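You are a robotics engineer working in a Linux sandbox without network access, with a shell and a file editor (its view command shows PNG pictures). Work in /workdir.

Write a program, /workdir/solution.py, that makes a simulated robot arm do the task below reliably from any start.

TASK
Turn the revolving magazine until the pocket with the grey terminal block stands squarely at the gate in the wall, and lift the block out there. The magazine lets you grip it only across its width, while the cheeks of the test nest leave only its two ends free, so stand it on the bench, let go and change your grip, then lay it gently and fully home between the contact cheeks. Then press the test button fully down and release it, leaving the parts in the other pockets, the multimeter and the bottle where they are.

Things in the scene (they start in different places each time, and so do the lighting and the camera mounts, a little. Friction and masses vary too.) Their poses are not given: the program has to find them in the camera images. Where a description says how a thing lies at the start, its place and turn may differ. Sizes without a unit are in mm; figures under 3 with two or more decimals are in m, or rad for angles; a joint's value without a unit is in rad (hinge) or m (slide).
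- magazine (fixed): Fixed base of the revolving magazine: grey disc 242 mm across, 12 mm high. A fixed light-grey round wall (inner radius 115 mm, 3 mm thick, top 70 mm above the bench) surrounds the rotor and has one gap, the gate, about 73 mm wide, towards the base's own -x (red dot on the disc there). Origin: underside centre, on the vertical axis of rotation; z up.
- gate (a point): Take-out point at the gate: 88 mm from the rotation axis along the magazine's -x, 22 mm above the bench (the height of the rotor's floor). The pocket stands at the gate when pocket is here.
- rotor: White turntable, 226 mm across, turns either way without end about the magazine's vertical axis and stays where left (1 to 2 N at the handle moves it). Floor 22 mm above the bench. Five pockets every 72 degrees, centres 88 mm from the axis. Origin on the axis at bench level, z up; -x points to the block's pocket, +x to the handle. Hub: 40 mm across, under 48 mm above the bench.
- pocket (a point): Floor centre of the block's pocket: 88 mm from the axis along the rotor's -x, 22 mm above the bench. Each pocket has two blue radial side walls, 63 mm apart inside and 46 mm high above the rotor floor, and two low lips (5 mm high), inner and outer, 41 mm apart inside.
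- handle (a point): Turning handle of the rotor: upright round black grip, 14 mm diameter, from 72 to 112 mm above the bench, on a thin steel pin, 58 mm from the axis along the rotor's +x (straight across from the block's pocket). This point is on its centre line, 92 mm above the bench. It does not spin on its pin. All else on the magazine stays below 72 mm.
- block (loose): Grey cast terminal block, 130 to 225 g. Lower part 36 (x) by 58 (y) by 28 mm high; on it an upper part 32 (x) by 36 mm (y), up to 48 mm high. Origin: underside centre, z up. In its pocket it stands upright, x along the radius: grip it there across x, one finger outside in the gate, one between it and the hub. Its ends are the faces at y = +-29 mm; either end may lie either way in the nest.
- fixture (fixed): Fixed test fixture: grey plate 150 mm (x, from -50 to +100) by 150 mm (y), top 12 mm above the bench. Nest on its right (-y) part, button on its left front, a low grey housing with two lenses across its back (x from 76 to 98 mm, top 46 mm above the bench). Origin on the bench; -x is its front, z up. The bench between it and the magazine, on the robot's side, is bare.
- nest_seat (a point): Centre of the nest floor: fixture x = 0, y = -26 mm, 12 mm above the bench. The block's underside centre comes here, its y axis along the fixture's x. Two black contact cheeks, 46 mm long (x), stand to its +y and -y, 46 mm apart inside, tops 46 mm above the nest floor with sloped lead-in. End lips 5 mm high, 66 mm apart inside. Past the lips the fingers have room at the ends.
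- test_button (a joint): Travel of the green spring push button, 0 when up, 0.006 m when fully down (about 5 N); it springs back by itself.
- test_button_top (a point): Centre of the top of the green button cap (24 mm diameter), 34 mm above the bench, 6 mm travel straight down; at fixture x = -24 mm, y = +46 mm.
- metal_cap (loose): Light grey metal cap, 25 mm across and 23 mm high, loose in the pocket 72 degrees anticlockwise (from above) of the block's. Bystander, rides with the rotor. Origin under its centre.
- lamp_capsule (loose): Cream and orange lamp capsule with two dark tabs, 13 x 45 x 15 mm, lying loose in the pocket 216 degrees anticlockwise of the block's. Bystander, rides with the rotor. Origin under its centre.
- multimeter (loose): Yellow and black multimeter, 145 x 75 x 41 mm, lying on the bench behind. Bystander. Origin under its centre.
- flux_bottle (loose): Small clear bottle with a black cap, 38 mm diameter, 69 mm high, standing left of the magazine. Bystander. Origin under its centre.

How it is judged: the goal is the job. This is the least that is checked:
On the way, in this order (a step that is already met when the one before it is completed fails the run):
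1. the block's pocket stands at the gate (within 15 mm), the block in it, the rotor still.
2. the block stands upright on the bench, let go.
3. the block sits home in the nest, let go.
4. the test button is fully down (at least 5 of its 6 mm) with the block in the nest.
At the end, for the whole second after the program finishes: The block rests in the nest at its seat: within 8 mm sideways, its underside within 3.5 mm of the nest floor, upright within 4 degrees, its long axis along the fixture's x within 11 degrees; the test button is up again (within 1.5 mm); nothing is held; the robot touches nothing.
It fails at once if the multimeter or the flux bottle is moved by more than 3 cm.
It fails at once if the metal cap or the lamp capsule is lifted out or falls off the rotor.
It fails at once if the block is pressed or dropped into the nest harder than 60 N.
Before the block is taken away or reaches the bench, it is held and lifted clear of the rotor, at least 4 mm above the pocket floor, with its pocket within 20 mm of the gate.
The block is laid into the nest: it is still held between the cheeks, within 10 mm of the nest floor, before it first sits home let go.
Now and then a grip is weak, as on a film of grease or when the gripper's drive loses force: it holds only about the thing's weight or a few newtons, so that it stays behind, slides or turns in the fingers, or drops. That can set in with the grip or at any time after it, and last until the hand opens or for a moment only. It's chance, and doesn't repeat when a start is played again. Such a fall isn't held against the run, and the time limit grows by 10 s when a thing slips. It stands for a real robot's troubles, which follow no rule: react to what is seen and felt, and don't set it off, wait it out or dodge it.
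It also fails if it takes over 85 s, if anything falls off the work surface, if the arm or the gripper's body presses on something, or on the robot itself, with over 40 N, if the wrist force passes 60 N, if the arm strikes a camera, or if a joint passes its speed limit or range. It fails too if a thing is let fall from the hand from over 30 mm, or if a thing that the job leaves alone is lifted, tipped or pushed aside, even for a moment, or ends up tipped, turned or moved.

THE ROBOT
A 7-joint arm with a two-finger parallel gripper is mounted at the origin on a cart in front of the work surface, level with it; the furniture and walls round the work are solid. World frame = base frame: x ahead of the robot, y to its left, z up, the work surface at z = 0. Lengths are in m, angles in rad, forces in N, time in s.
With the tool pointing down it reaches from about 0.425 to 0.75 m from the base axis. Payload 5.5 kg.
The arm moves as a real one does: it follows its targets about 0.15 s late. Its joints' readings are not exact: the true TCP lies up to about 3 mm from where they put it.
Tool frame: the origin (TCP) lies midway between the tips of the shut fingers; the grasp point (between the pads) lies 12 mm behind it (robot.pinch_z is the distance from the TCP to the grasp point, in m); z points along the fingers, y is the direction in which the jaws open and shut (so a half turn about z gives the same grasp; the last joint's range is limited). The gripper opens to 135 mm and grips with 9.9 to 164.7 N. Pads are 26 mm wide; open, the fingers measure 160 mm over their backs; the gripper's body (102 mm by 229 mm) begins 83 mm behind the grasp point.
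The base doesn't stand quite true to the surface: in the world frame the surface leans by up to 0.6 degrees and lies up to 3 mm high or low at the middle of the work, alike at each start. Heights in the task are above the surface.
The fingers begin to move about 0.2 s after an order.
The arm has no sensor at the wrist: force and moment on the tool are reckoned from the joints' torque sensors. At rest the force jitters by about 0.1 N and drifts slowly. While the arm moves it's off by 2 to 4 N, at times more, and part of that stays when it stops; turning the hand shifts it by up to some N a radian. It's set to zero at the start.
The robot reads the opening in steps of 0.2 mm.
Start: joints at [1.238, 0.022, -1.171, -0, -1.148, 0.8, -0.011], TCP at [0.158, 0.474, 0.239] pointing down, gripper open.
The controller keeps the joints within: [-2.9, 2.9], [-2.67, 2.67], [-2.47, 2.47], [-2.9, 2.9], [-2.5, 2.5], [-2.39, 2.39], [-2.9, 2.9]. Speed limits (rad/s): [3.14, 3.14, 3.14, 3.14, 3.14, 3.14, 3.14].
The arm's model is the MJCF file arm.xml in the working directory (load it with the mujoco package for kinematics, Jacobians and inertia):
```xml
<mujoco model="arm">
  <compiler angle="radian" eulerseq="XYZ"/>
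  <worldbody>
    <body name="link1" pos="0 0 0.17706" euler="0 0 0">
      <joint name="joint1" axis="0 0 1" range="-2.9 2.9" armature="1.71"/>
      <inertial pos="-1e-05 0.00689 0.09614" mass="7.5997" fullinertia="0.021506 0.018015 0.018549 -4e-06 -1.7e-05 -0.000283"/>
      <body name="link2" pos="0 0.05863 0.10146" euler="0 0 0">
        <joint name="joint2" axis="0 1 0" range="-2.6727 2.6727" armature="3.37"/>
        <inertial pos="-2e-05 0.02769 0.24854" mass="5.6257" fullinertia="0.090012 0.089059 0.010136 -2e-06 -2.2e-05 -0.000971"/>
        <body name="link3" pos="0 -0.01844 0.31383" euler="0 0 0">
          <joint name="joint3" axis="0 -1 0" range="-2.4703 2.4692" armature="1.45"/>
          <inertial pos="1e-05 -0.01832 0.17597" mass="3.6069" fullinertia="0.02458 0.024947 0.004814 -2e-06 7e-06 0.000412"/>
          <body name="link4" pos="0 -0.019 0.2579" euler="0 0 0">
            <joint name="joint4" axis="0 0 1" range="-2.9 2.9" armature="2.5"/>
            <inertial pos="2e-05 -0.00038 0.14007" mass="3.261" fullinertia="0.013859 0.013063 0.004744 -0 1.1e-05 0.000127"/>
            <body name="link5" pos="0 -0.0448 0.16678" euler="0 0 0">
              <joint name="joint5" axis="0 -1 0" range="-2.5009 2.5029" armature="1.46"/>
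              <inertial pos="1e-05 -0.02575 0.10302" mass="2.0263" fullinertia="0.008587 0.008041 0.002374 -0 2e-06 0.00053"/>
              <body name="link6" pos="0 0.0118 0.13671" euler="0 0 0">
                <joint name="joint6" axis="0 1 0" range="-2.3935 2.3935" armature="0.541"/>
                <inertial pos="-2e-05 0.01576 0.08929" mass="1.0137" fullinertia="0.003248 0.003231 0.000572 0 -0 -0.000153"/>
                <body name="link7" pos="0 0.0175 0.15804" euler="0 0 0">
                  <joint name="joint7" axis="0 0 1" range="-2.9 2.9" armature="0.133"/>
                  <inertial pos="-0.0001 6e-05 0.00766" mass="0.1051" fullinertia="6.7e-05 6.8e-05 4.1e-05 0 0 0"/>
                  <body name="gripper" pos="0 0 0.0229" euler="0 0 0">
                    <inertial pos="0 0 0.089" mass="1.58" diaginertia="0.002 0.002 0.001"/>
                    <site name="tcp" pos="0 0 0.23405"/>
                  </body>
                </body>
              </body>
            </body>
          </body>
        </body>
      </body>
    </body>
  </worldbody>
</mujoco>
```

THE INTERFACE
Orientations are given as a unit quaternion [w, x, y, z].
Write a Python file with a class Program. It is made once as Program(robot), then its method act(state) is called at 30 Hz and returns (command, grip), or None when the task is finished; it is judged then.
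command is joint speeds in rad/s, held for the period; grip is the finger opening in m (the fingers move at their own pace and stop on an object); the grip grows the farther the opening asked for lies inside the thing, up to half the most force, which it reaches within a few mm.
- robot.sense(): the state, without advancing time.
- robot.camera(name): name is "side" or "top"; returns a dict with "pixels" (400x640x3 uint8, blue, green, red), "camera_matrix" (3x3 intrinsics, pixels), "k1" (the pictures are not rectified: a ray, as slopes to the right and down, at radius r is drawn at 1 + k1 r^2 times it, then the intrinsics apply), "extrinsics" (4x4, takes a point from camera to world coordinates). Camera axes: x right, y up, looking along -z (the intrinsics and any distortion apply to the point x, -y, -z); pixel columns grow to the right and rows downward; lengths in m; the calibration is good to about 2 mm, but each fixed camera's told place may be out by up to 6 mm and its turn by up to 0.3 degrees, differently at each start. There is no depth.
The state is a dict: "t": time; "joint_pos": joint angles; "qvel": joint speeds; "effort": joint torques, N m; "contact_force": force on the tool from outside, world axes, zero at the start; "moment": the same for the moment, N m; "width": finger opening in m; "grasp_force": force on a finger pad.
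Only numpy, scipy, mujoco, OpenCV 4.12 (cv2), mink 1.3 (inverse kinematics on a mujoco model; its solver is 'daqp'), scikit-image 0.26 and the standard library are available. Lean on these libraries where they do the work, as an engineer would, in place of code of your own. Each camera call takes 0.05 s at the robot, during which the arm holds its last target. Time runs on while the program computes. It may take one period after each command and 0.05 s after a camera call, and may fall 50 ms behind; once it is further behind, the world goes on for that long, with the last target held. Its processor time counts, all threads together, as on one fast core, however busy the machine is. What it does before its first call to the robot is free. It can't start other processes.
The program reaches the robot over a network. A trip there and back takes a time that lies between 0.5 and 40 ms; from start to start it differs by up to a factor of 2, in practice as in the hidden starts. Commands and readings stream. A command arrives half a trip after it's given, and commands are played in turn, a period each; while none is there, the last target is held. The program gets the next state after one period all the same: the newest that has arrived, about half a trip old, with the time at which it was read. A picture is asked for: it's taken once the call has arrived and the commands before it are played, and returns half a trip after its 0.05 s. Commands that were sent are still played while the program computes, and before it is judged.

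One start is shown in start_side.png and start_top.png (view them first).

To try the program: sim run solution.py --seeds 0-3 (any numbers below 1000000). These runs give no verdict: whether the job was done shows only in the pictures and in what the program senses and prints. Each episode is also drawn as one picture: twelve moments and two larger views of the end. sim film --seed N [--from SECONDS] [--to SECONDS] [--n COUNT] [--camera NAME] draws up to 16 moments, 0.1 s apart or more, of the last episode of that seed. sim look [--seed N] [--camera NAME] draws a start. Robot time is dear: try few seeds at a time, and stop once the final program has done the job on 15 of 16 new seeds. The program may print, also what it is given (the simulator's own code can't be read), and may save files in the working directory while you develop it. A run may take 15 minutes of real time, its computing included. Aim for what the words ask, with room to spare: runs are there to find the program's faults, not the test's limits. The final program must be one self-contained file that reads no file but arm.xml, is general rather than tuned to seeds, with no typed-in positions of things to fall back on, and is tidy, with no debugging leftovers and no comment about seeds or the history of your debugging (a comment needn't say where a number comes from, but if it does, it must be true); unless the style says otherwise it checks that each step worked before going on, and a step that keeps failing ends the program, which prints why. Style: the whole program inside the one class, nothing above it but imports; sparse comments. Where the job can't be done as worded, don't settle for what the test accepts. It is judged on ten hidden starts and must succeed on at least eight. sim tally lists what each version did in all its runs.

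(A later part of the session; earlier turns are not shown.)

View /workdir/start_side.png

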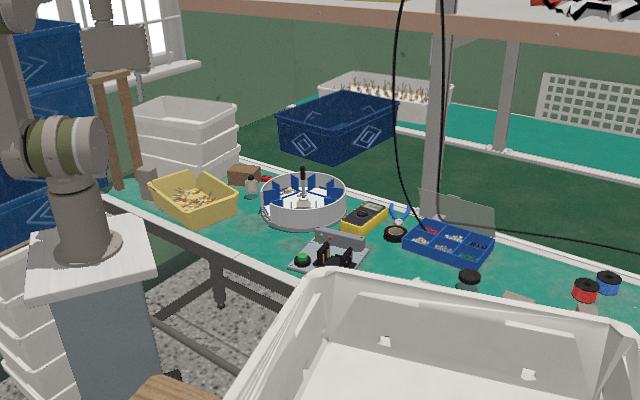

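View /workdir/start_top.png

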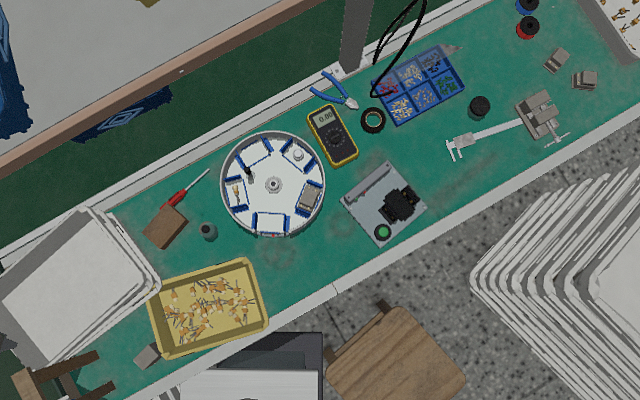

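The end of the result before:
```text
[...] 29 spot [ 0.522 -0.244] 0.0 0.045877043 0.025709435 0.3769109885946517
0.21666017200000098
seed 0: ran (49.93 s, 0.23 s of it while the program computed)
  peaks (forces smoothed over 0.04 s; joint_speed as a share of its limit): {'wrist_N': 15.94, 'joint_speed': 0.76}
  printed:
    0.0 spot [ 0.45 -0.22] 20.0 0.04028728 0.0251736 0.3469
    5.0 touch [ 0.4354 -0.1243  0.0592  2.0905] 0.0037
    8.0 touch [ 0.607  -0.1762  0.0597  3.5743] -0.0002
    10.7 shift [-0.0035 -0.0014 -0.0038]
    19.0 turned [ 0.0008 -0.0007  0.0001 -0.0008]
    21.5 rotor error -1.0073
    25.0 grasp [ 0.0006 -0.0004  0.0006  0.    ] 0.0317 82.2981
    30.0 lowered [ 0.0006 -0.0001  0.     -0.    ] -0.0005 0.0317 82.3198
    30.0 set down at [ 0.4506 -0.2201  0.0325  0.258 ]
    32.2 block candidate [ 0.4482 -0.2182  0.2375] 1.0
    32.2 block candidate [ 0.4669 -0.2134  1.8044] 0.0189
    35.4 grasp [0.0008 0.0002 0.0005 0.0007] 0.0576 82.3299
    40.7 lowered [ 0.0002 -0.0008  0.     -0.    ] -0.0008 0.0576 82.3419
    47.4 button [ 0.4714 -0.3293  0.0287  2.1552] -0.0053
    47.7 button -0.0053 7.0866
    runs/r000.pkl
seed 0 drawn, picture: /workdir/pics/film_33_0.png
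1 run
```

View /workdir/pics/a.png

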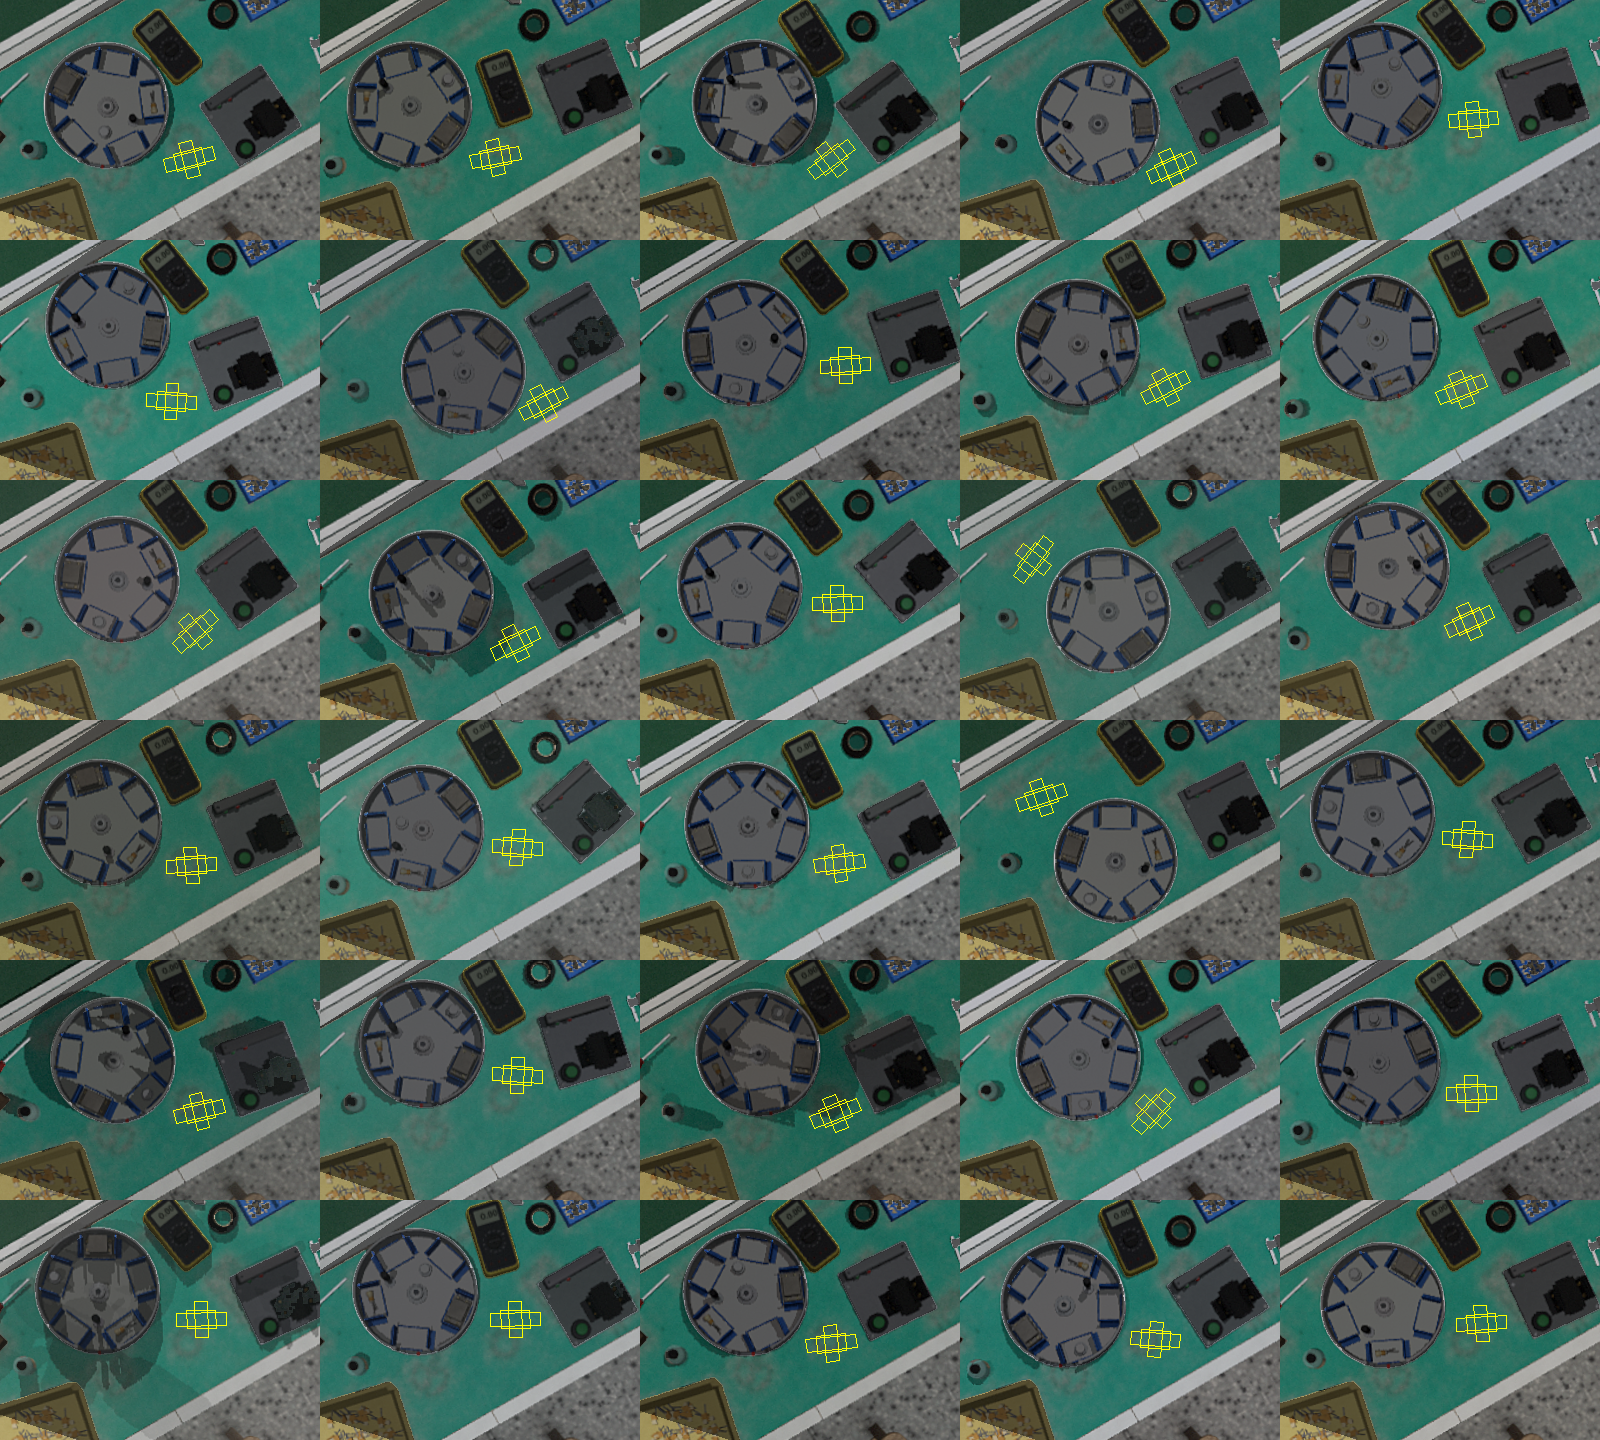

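View /workdir/pics/film_33_0.png

```bash
cd /workdir; cat > pl.py <<'E'
import pickle,numpy as np,sys
L,P,N=pickle.load(open(sys.argv[1],'rb'))
st=int(sys.argv[2])
for a in sys.argv[3:]:
    t0,t1=map(float,a.split('-'))
    for r in L[(L[:,0]>t0)&(L[:,0]<t1)][::st]:
        print('%.2f'%r[0],'goal',(r[1:4]*1e3).round(1),'err',((r[5:8]-r[1:4])*1e3).round(1),'F',r[9:12].round(1),'w %.1f gf %.1f cmd %.1f'%(r[12]*1e3,r[13],r[14]*1e3))
    print()
E
python pl.py runs/r000.pkl 2 4.5-5.6 10.3-11.2 24.0-25.3 29.6-30.6 40.3-41.3 46-48.3; python pl.py runs/r000.pkl 6 13.5-20;  sim tally
```

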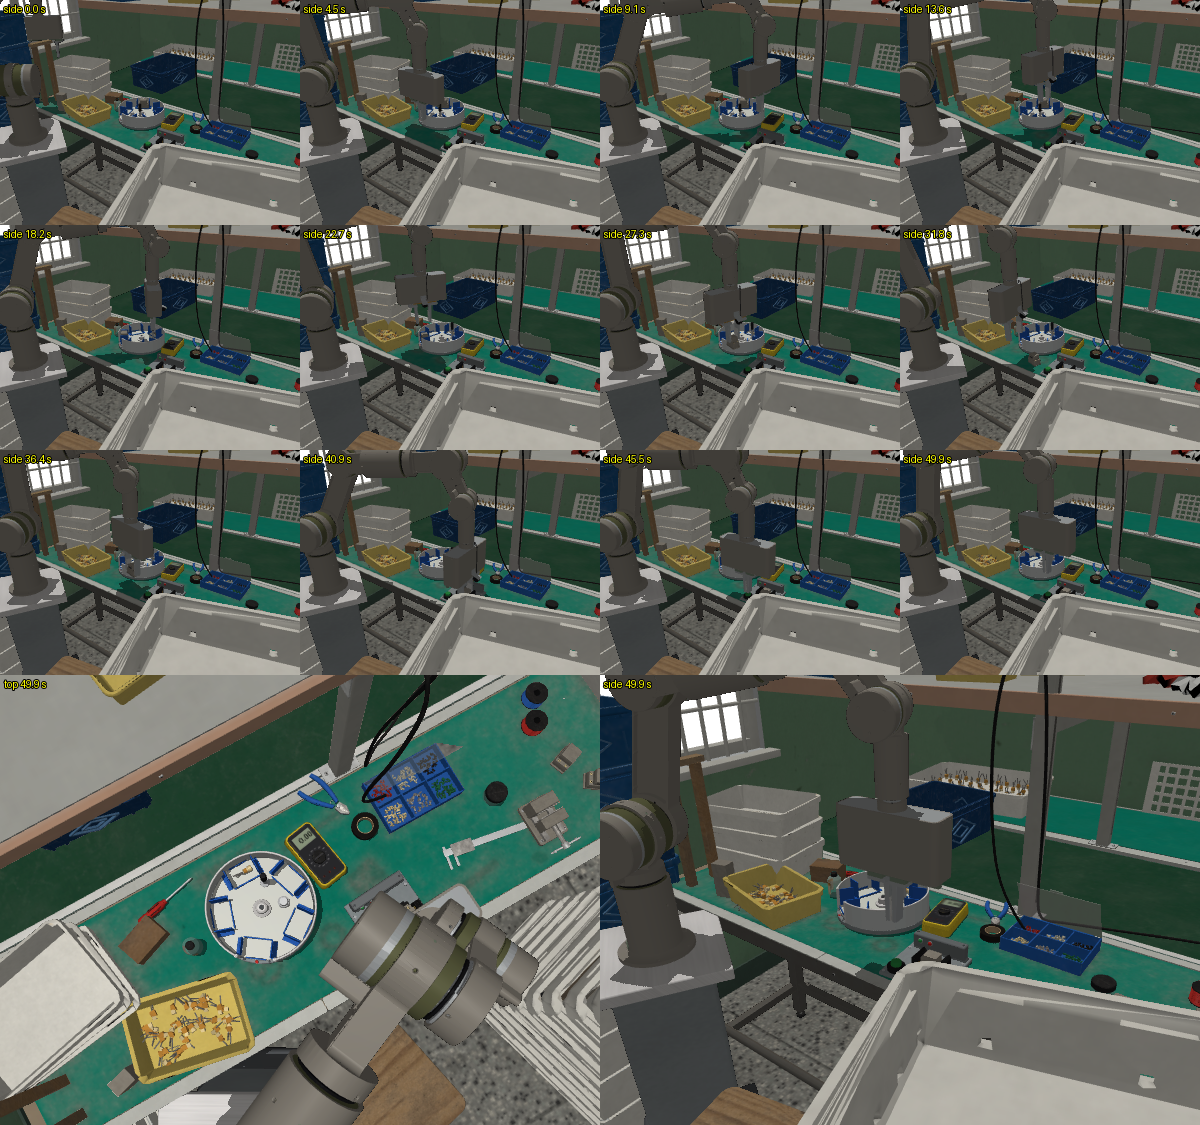

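```text
4.52 goal [ 430.8 -126.9   59. ] err [-5.4 -2.8 -1.6] F [ 3.4 -2.5 -1.2] w 0.5 gf 0.0 cmd 0.0
4.58 goal [ 432.1 -126.1   59. ] err [-4.6 -2.7 -1. ] F [ 3.6 -2.4 -1. ] w 0.5 gf 0.0 cmd 0.0
4.65 goal [ 433.4 -125.4   59. ] err [-3.9 -2.6 -0.5] F [ 2.7 -2.6 -1.3] w 0.5 gf 0.0 cmd 0.0
4.72 goal [ 434.6 -124.7   59. ] err [-3.5 -2.4 -0.2] F [ 2.9 -2.2 -0.6] w 0.5 gf 0.0 cmd 0.0
4.78 goal [ 435.9 -123.9   59. ] err [-3.1 -2.3  0.1] F [ 2.7 -2.6 -1.3] w 0.5 gf 0.0 cmd 0.0
4.85 goal [ 437.2 -123.2   59. ] err [-3.  -2.2  0.2] F [ 3.4 -2.9 -1.3] w 0.5 gf 0.0 cmd 0.0
4.92 goal [ 438.5 -122.5   59. ] err [-3.2 -2.   0.3] F [ 3.  -2.4 -1.4] w 0.5 gf 0.2 cmd 0.0
4.98 goal [ 435.3 -124.3   59. ] err [0.2 0.1 0.2] F [ -8.6 -15.4   4.4] w 0.5 gf 7.6 cmd 0.0
5.05 goal [ 433.1 -125.6   59. ] err [2.3 1.2 0.2] F [ -4.3 -11.2   3.3] w 0.5 gf 4.9 cmd 0.0
5.12 goal [ 428.3 -128.3   59. ] err [7.  4.  0.2] F [ -4.3 -11.2   3.3] w 0.5 gf 4.8 cmd 0.0
5.18 goal [ 423.6 -131.    59. ] err [11.7  6.5  0.3] F [ 0.4 -2.4 -1.5] w 0.5 gf 1.2 cmd 0.0
5.25 goal [ 421.4 -132.3   59. ] err [12.3  6.1  0.6] F [ 3.6 -2.7 -1.3] w 0.5 gf 0.0 cmd 0.0
5.32 goal [ 421.3 -132.3   59. ] err [8.7 4.  0.6] F [ 3.9 -2.2 -2.4] w 0.5 gf 0.0 cmd 0.0
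5.38 goal [ 421.6 -133.    59. ] err [5.2 2.8 0.6] F [ 3.2 -1.6 -1.1] w 0.5 gf 0.0 cmd 0.0
5.45 goal [ 422.9 -135.    59. ] err [2.1 3.6 0.6] F [ 3.3 -2.6 -1.1] w 0.5 gf 0.0 cmd 0.0
5.52 goal [ 425.4 -139.1   59. ] err [-1.4  6.5  0.5] F [ 3.5 -2.5 -1.5] w 0.5 gf 0.0 cmd 0.0
5.58 goal [ 429.7 -145.4   59. ] err [-6.2 11.1  0.5] F [ 3.4 -2.1 -1.6] w 0.5 gf 0.0 cmd 0.0

10.32 goal [ 600.8 -171.3   67.1] err [0.9 0.1 3.5] F [-6.8 -2.9  0.7] w 0.5 gf 0.0 cmd 0.0
10.38 goal [ 600.8 -171.3   66.5] err [0.7 0.1 3. ] F [-7.1 -2.5  0.7] w 0.5 gf 0.0 cmd 0.0
10.45 goal [ 600.8 -171.3   65.9] err [0.7 0.1 2.7] F [-6.8 -1.9  0.5] w 0.5 gf 0.0 cmd 0.0
10.52 goal [ 600.8 -171.3   65.3] err [0.6 0.2 2.5] F [-6.9 -1.6  0.3] w 0.5 gf 0.0 cmd 0.0
10.58 goal [ 600.8 -171.3   64.7] err [0.6 0.2 2.4] F [-6.9 -1.7  0.5] w 0.5 gf 0.0 cmd 0.0
10.65 goal [ 600.8 -171.3   64.1] err [0.5 0.2 2.3] F [-6.6 -1.9  0.8] w 0.5 gf 0.0 cmd 0.0
10.72 goal [ 604.3 -169.9   70.2] err [ 0.6  0.2 -0.2] F [-8.3 -1.4 10.4] w 0.5 gf 5.0 cmd 0.0
10.78 goal [ 604.3 -169.9   73.8] err [ 0.6  0.2 -3.8] F [-8.5 -1.4  9.8] w 0.5 gf 4.5 cmd 0.0
10.85 goal [ 604.3 -169.9   83.6] err [  0.6   0.2 -13.6] F [-8.5 -1.2  9.6] w 0.5 gf 4.3 cmd 0.0
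10.92 goal [ 604.3 -169.9   98.4] err [  0.6   0.2 -28.4] F [-9.5 -0.9  3.1] w 0.5 gf 1.8 cmd 0.0
10.98 goal [ 604.3 -169.9  114.4] err [  0.6   0.1 -40.8] F [-6.1 -1.8 -2.9] w 0.5 gf 0.0 cmd 0.0
11.05 goal [ 604.3 -169.9  127.1] err [ -0.6   0.5 -44.3] F [-6.5 -1.4 -2.8] w 0.5 gf 0.0 cmd 0.0
11.12 goal [ 604.3 -169.9  133.8] err [ -0.3   0.4 -37.8] F [-8.2 -2.1 -2.4] w 0.5 gf 0.0 cmd 0.0
11.18 goal [ 604.3 -169.9  135. ] err [  0.2   0.3 -26.1] F [-7.4 -1.4 -1.3] w 0.5 gf 0.0 cmd 0.0

24.03 goal [464.8 -47.8  55. ] err [ 1.6 -0.5  0.8] F [ -2.3 -16.2  -1. ] w 50.1 gf 0.0 cmd 50.0
24.10 goal [464.8 -47.8  55. ] err [ 1.6 -0.5  0.7] F [ -2.2 -16.2  -1.1] w 50.1 gf 0.0 cmd 50.0
24.17 goal [464.8 -47.8  55. ] err [ 1.5 -0.5  0.7] F [ -1.9 -16.2  -0.9] w 50.1 gf 0.0 cmd 50.0
24.23 goal [464.8 -47.8  55. ] err [ 1.  -0.4  0.6] F [ -1.9 -16.4  -1. ] w 50.1 gf 0.0 cmd 46.7
24.30 goal [464.8 -47.8  55. ] err [ 0.8 -0.4  0.6] F [ -1.8 -16.6  -1. ] w 50.1 gf 0.0 cmd 43.4
24.37 goal [464.8 -47.8  55. ] err [ 0.8 -0.4  0.6] F [ -1.6 -16.6  -0.8] w 50.1 gf 0.0 cmd 40.1
24.43 goal [464.8 -47.8  55. ] err [ 0.7 -0.4  0.6] F [ -1.6 -16.7  -0.8] w 49.1 gf 0.0 cmd 36.7
24.50 goal [464.8 -47.8  55. ] err [ 0.7 -0.4  0.6] F [ -1.9 -16.6  -0.9] w 46.5 gf 0.0 cmd 33.4
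24.57 goal [464.8 -47.8  55. ] err [ 0.6 -0.4  0.6] F [ -1.9 -16.4  -0.8] w 43.4 gf 0.0 cmd 30.1
24.63 goal [464.8 -47.8  55. ] err [ 0.6 -0.4  0.6] F [ -1.9 -16.4  -0.8] w 40.1 gf 0.0 cmd 26.7
24.70 goal [464.8 -47.8  55. ] err [ 0.6 -0.4  0.6] F [ -2.  -16.4  -0.9] w 36.7 gf 0.0 cmd 26.0
24.77 goal [464.8 -47.8  55. ] err [ 0.6 -0.4  0.6] F [ -2.  -16.4  -0.8] w 33.4 gf 0.0 cmd 26.0
24.83 goal [464.8 -47.8  55. ] err [ 0.6 -0.4  0.6] F [ -2.1 -16.2  -0.4] w 31.7 gf 82.3 cmd 26.0
24.90 goal [464.8 -47.8  55. ] err [ 0.6 -0.4  0.6] F [ -2.  -16.3  -0.4] w 31.7 gf 82.3 cmd 26.0
24.97 goal [464.8 -47.8  55. ] err [ 0.6 -0.4  0.6] F [ -2.1 -16.2  -0.3] w 31.7 gf 82.3 cmd 26.0
25.03 goal [464.8 -47.8  55. ] err [ 0.6 -0.4  0.6] F [ -2.1 -16.2  -0.4] w 31.7 gf 82.3 cmd 26.0
25.10 goal [464.8 -47.8  55.7] err [ 0.6 -0.4 -0.1] F [ -2.1 -16.4  -0.4] w 31.7 gf 82.3 cmd 26.0
25.17 goal [464.8 -47.8  57.7] err [ 0.6 -0.4 -2.2] F [ -2.1 -16.3  -0.5] w 31.7 gf 82.3 cmd 26.0
25.23 goal [464.8 -47.8  61.6] err [ 0.6 -0.4 -6. ] F [ -2.1 -16.4  -0.5] w 31.7 gf 82.3 cmd 26.0

29.63 goal [ 450.  -220.    33.9] err [ 0.4 -0.5  2.5] F [  0.2 -14.6  -2.9] w 31.7 gf 82.3 cmd 26.0
29.70 goal [ 450.  -220.    33.2] err [ 0.4 -0.5  2.5] F [  0.8 -14.7  -3.2] w 31.7 gf 82.3 cmd 26.0
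29.77 goal [ 450.  -220.    32.5] err [ 0.4 -0.5  2.5] F [  0.6 -14.2  -2.9] w 31.7 gf 82.3 cmd 26.0
29.83 goal [ 450.  -220.    31.7] err [ 0.4 -0.5  2.5] F [  0.6 -13.8  -2.7] w 31.7 gf 82.3 cmd 26.0
29.90 goal [ 450. -220.   31.] err [ 0.4 -0.5  2.5] F [  0.1 -13.5  -2.8] w 31.7 gf 82.3 cmd 26.0
29.97 goal [ 450.  -220.    30.3] err [ 0.5 -0.3  2.5] F [  0.1 -13.5  -2.2] w 31.7 gf 82.3 cmd 26.0
30.03 goal [ 450.  -220.    32.6] err [ 0.6 -0.1 -0. ] F [ -1.8 -14.4  12.7] w 31.7 gf 82.3 cmd 34.3
30.10 goal [ 450.  -220.    32.6] err [ 0.6 -0.1 -0. ] F [ -1.9 -14.6  13.1] w 31.7 gf 82.3 cmd 39.7
30.17 goal [ 450.  -220.    32.6] err [ 0.6 -0.1 -0. ] F [ -1.9 -14.6  13. ] w 31.7 gf 82.3 cmd 45.0
30.23 goal [ 450.  -220.    32.6] err [ 0.6 -0.1 -0. ] F [ -2.  -14.6  13. ] w 31.7 gf 82.3 cmd 48.0
30.30 goal [ 450.  -220.    32.6] err [ 0.6 -0.  -0.1] F [  1.8 -14.7   0.2] w 34.8 gf 0.0 cmd 48.0
30.37 goal [ 450.  -220.    32.6] err [ 0.5  0.  -0.1] F [  0.5 -13.9  -1.5] w 39.6 gf 0.0 cmd 48.0
30.43 goal [ 450.  -220.    32.6] err [ 0.5 -0.  -0.1] F [  0.9 -14.   -1.3] w 44.9 gf 0.0 cmd 48.0
30.50 goal [ 450.  -220.    32.6] err [ 0.5 -0.  -0.1] F [  1.6 -14.2  -0.8] w 47.3 gf 0.0 cmd 48.0
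30.57 goal [ 450.  -220.    32.6] err [ 0.5 -0.  -0.1] F [  1.3 -14.2  -1. ] w 47.7 gf 0.0 cmd 48.0

40.32 goal [ 530.5 -376.1   23.7] err [ 0.2 -0.8  2.6] F [  3.2 -11.7  -2.2] w 57.6 gf 82.3 cmd 52.0
40.38 goal [ 530.5 -376.1   23. ] err [ 0.2 -0.8  2.6] F [  3.7 -11.4  -1.9] w 57.6 gf 82.3 cmd 52.0
40.45 goal [ 530.5 -376.1   22.3] err [ 0.2 -0.8  2.6] F [  3.  -11.1  -1.5] w 57.6 gf 82.3 cmd 52.0
40.52 goal [ 530.5 -376.1   21.5] err [ 0.2 -0.8  2.6] F [  3.  -11.1  -1.4] w 57.6 gf 82.3 cmd 52.0
40.58 goal [ 530.5 -376.1   20.8] err [ 0.2 -0.8  2.6] F [  3.5 -10.6  -1.6] w 57.6 gf 82.3 cmd 52.0
40.65 goal [ 530.5 -376.1   22.8] err [ 0.2 -0.8  0. ] F [  1.6 -10.    8.1] w 57.6 gf 82.3 cmd 52.0
40.72 goal [ 530.5 -376.1   22.8] err [ 0.2 -0.8 -0. ] F [  1.7 -10.2   8.7] w 57.6 gf 82.3 cmd 62.9
40.78 goal [ 530.5 -376.1   22.8] err [ 0.2 -0.8 -0. ] F [  1.8 -10.2   8.6] w 57.6 gf 82.3 cmd 68.2
40.85 goal [ 530.5 -376.1   22.8] err [ 0.2 -0.8 -0. ] F [  1.7 -10.1   8.7] w 57.6 gf 82.3 cmd 73.6
40.92 goal [ 530.5 -376.1   22.8] err [ 0.2 -0.8 -0.1] F [  3.5 -10.6  -0.5] w 58.8 gf 0.0 cmd 74.0
40.98 goal [ 530.5 -376.1   22.8] err [ 0.2 -0.8 -0.1] F [  3.2 -10.4  -0.5] w 63.2 gf 0.0 cmd 74.0
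41.05 goal [ 530.5 -376.1   22.8] err [ 0.2 -0.8 -0.1] F [  3.  -10.6   0.1] w 68.2 gf 0.0 cmd 74.0
41.12 goal [ 530.5 -376.1   22.8] err [ 0.2 -0.8 -0.1] F [  3.2 -10.5   0.5] w 72.4 gf 0.0 cmd 74.0
41.18 goal [ 530.5 -376.1   22.8] err [ 0.2 -0.8 -0.1] F [  3.5 -10.6   0.4] w 73.6 gf 0.0 cmd 74.0
41.25 goal [ 530.5 -376.1   22.9] err [ 0.2 -0.8 -0.2] F [  3.4 -10.6   0.2] w 73.9 gf 0.0 cmd 74.0

46.03 goal [ 470.7 -329.3   37.1] err [ 0.6 -0.1  2. ] F [ 2.9 -2.1 -1. ] w 0.5 gf 0.0 cmd 0.0
46.10 goal [ 470.7 -329.3   36.5] err [ 0.6 -0.1  2. ] F [ 2.9 -2.2 -0.4] w 0.5 gf 0.0 cmd 0.0
46.17 goal [ 470.7 -329.3   36. ] err [ 0.6 -0.1  2. ] F [ 2.9 -2.4 -0.5] w 0.5 gf 0.0 cmd 0.0
46.23 goal [ 470.7 -329.3   35.5] err [ 0.6 -0.1  2. ] F [ 2.8 -2.4 -0.5] w 0.5 gf 0.0 cmd 0.0
46.30 goal [ 470.7 -329.3   34.9] err [ 0.6 -0.1  2. ] F [ 3.  -2.3 -0.8] w 0.5 gf 0.0 cmd 0.0
46.37 goal [ 470.7 -329.3   34.4] err [ 0.6 -0.1  2. ] F [ 2.8 -2.3 -0.7] w 0.5 gf 0.0 cmd 0.0
46.43 goal [ 470.7 -329.3   33.9] err [ 0.6 -0.1  2. ] F [ 2.3 -2.4 -1. ] w 0.5 gf 0.0 cmd 0.0
46.50 goal [ 470.7 -329.3   33.3] err [ 0.6 -0.1  2. ] F [ 2.2 -2.7 -1.3] w 0.5 gf 0.0 cmd 0.0
46.57 goal [ 470.7 -329.3   32.8] err [ 0.6 -0.1  2. ] F [ 2.7 -2.6  0.3] w 0.5 gf 0.7 cmd 0.0
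46.63 goal [ 470.7 -329.3   32.3] err [ 0.6 -0.1  2.1] F [ 2.7 -2.4  0.9] w 0.5 gf 0.8 cmd 0.0
46.70 goal [ 470.7 -329.3   31.7] err [ 0.6 -0.1  2.1] F [ 2.7 -2.3  1. ] w 0.5 gf 1.0 cmd 0.0
46.77 goal [ 470.7 -329.3   31.2] err [ 0.6 -0.1  2.1] F [ 2.8 -2.3  1.3] w 0.5 gf 1.1 cmd 0.0
46.83 goal [ 470.7 -329.3   30.7] err [ 0.6 -0.1  2.1] F [ 3.2 -2.   1.9] w 0.5 gf 1.3 cmd 0.0
46.90 goal [ 470.7 -329.3   30.1] err [ 0.6 -0.1  2.1] F [ 3.2 -1.9  2.1] w 0.5 gf 1.4 cmd 0.0
46.97 goal [ 470.7 -329.3   29.6] err [ 0.6 -0.1  2.1] F [ 3.  -1.5  2.3] w 0.5 gf 1.6 cmd 0.0
47.03 goal [ 470.7 -329.3   29.1] err [ 0.6 -0.1  2.1] F [ 3.2 -1.   2.6] w 0.5 gf 1.7 cmd 0.0
47.10 goal [ 470.7 -329.3   28.5] err [ 0.6 -0.1  2.1] F [ 3.2 -0.6  3. ] w 0.5 gf 1.9 cmd 0.0
47.17 goal [ 470.7 -329.3   28. ] err [ 0.6 -0.1  2.1] F [ 3.1 -0.3  3.8] w 0.5 gf 2.0 cmd 0.0
47.23 goal [ 470.7 -329.3   27.5] err [ 0.6 -0.1  2.1] F [3.  0.  3.9] w 0.5 gf 2.2 cmd 0.0
47.30 goal [ 470.7 -329.3   26.9] err [ 0.6 -0.1  2.1] F [2.7 0.2 4.5] w 0.5 gf 2.4 cmd 0.0
47.37 goal [ 470.7 -329.3   28.7] err [ 0.6 -0.1  0. ] F [ 1.5  1.3 12.6] w 0.5 gf 6.2 cmd 0.0
47.43 goal [ 470.7 -329.3   28.7] err [ 0.6 -0.1 -0. ] F [ 1.7  1.4 14.1] w 0.5 gf 7.0 cmd 0.0
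47.50 goal [ 470.7 -329.3   28.7] err [ 0.6 -0.1 -0. ] F [ 1.7  1.4 14.1] w 0.5 gf 7.1 cmd 0.0
47.57 goal [ 470.7 -329.3   28.7] err [ 0.7 -0.1 -0. ] F [ 1.6  1.5 14.2] w 0.5 gf 7.1 cmd 0.0
47.63 goal [ 470.7 -329.3   28.7] err [ 0.6 -0.1 -0. ] F [ 1.6  1.3 14.1] w 0.5 gf 7.1 cmd 0.0
47.70 goal [ 470.7 -329.3   28.8] err [ 0.6 -0.1 -0.2] F [ 1.6  1.3 14.2] w 0.5 gf 7.1 cmd 0.0
47.77 goal [ 470.7 -329.3   32. ] err [ 0.7 -0.1 -3.3] F [ 1.6  1.4 14.1] w 0.5 gf 7.1 cmd 0.0
47.83 goal [ 470.7 -329.3   41.2] err [  0.6  -0.1 -12.6] F [ 1.6  1.3 14.1] w 0.5 gf 7.1 cmd 0.0
47.90 goal [ 470.7 -329.3   56.8] err [  0.6  -0.  -28.1] F [ 4.2 -0.5 13.4] w 0.5 gf 6.8 cmd 0.0
47.97 goal [ 470.7 -329.3   76.6] err [  0.5   0.  -45.9] F [ 6.  -3.2 -0.5] w 0.5 gf 1.7 cmd 0.0
48.03 goal [ 470.7 -329.3   97.3] err [ -0.9   1.  -57. ] F [ 4.9 -2.6 -2.6] w 0.5 gf 0.0 cmd 0.0
48.10 goal [ 470.7 -329.3  115.4] err [ -1.7   1.6 -59.6] F [ 1.5 -2.4 -3.4] w 0.5 gf 0.0 cmd 0.0
48.17 goal [ 470.7 -329.3  127.9] err [ -1.    1.1 -53.7] F [ 2.2 -3.1 -1.4] w 0.5 gf 0.0 cmd 0.0
48.23 goal [ 470.7 -329.3  133.9] err [ -0.6   0.8 -41.6] F [ 2.3 -3.1  0.5] w 0.5 gf 0.0 cmd 0.0

13.52 goal [ 540.4 -120.5  135. ] err [ 7.3 -4.9  4.8] F [  1.8 -11.6  -0.2] w 39.9 gf 0.0 cmd 40.0
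13.72 goal [ 534.4 -115.9  135. ] err [ 6.2 -4.1  4.8] F [  2.1 -15.4  -2. ] w 39.9 gf 0.0 cmd 40.0
13.92 goal [ 529.8 -112.3  135. ] err [ 4.8 -3.   4.8] F [ -2.5 -14.9  -0.4] w 39.9 gf 0.0 cmd 40.0
14.12 goal [ 526.7 -109.9  135. ] err [ 3.3 -2.   4.8] F [ -3.9 -14.6  -0.5] w 39.9 gf 0.0 cmd 40.0
14.32 goal [ 525.  -108.6  135. ] err [ 1.9 -0.9  4.8] F [ -5.3 -14.9  -0.3] w 39.9 gf 0.0 cmd 40.0
14.52 goal [ 524.4 -108.2  135. ] err [ 0.8 -0.1  4.7] F [ -5.4 -15.9   0.1] w 39.9 gf 0.0 cmd 40.0
14.72 goal [ 524.4 -108.1  134.6] err [0.6 0.1 2.8] F [ -5.7 -15.4  -1.5] w 39.9 gf 0.0 cmd 40.0
14.92 goal [ 524.4 -108.1  121. ] err [ 0.3  0.2 13.3] F [ -4.9 -16.   -0.9] w 39.9 gf 0.0 cmd 40.0
15.12 goal [ 524.4 -108.1   96.3] err [ 0.8  0.1 24.4] F [ -7.1 -15.    0.2] w 39.9 gf 0.0 cmd 40.0
15.32 goal [ 524.4 -108.1   86. ] err [ 1.2  0.  11.9] F [ -5.2 -16.1  -0.8] w 39.9 gf 0.0 cmd 40.0
15.52 goal [ 524.4 -108.1   86. ] err [1.3 0.  2.1] F [ -6.6 -16.2  -1.4] w 39.9 gf 0.0 cmd 26.6
15.72 goal [ 524.4 -108.1   86. ] err [ 1.4 -0.   1. ] F [ -5.3 -15.9  -1.4] w 32.0 gf 0.0 cmd 16.0
15.92 goal [ 524.4 -108.1   86. ] err [ 1.4 -0.   0.7] F [ -5.6 -15.8  -1.5] w 17.3 gf 0.0 cmd 16.0
16.12 goal [ 524.5 -108.2   86. ] err [1.2 0.1 0.7] F [ -5.6 -15.6  -1.5] w 16.1 gf 0.0 cmd 16.0
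16.32 goal [ 525.8 -108.9   86. ] err [-0.3  0.6  0.2] F [ -6.1 -15.4  -1. ] w 16.1 gf 0.0 cmd 16.0
16.52 goal [ 529.7 -110.7   86. ] err [-5.2  2.1 -2.5] F [ -4.6 -15.3  -2.3] w 16.1 gf 0.0 cmd 16.0
16.72 goal [ 536.9 -113.2   86. ] err [-8.1  3.6 -2.7] F [ -7.8 -14.8  -2.6] w 16.1 gf 0.8 cmd 16.0
16.92 goal [ 547.5 -115.1   86. ] err [-10.    3.5  -2.7] F [ -4.8 -17.7  -1.4] w 16.1 gf 1.1 cmd 16.0
17.12 goal [ 560.9 -114.7   86. ] err [-10.9   0.4  -2.7] F [ -2.1 -13.8   0.2] w 16.1 gf 0.4 cmd 16.0
17.32 goal [ 575.3 -110.5   86. ] err [-12.7  -4.2  -2.7] F [ -2.7 -14.6  -1.3] w 16.1 gf 0.8 cmd 16.0
17.52 goal [ 588.6 -102.6   86. ] err [-11.7  -7.8  -2.7] F [ -1.4 -16.7  -2.6] w 16.1 gf 0.8 cmd 16.0
17.72 goal [598.7 -92.1  86. ] err [ -8.8 -10.2  -2.7] F [  0.3 -11.1  -1.2] w 16.1 gf 0.7 cmd 16.0
17.92 goal [605.2 -81.3  86. ] err [ -5.1 -10.7  -2.7] F [  3.3 -10.7  -1.3] w 16.1 gf 0.7 cmd 16.0
18.12 goal [608.4 -72.   86. ] err [-1.9 -9.4 -2.7] F [ 5.4 -9.7 -0.3] w 16.1 gf 0.6 cmd 16.0
18.32 goal [609.7 -65.7  86. ] err [ 0.3 -6.9 -2.6] F [  4.7 -11.3  -1.7] w 16.1 gf 0.5 cmd 16.0
18.52 goal [610.1 -62.4  86. ] err [ 1.3 -4.1 -2.6] F [  5.3 -10.1   0.6] w 16.1 gf 0.4 cmd 16.0
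18.72 goal [610.2 -61.6  86. ] err [ 1.1 -1.8 -1.4] F [ 5.1 -8.9 -1.6] w 16.1 gf 0.5 cmd 16.0
18.92 goal [610.2 -61.6  86. ] err [ 0.9 -0.8 -0.2] F [ 6.  -9.  -2.2] w 16.1 gf 0.5 cmd 16.0
19.12 goal [610.2 -61.6  86. ] err [ 0.8 -0.6  0.3] F [ 6.5 -9.1 -2.2] w 16.1 gf 0.5 cmd 26.7
19.32 goal [610.2 -61.6  86. ] err [ 0.6 -0.5  0.5] F [ 6.  -7.9 -1.5] w 21.5 gf 0.0 cmd 36.0
19.52 goal [610.2 -61.6  86. ] err [ 0.2 -0.4  0.5] F [ 6.2 -7.7 -1.2] w 34.9 gf 0.0 cmd 36.0
19.72 goal [610.2 -61.6  94.5] err [ 0.2 -0.4 -8. ] F [ 6.4 -7.6 -1.1] w 36.0 gf 0.0 cmd 36.0
19.92 goal [610.2 -61.6 130.9] err [ -0.5  -0.3 -32.5] F [ 7.2 -7.5 -2.7] w 36.0 gf 0.0 cmd 36.0

version 1, grab.py: 2 runs, on seeds 0-1; peak wrist force 0 N, highest fall 0 mm, largest shift of a thing to be left alone 0 mm
version 2, grab.py: 28 runs, on seeds 2-29; peak wrist force 0 N, highest fall 0 mm, largest shift of a thing to be left alone 0 mm
version 3, t1.py: 1 runs, on seeds 0; peak wrist force 10 N, highest fall 0 mm, largest shift of a thing to be left alone 0 mm
version 4, t1.py: 1 runs, on seeds 0; peak wrist force 56 N, highest fall 0 mm, largest shift of a thing to be left alone 0 mm
version 5, devrun.py: 1 runs, on seeds 0; peak wrist force 16 N, highest fall 0 mm, largest shift of a thing to be left alone 0 mm
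The program as it stands hasn't run.
```

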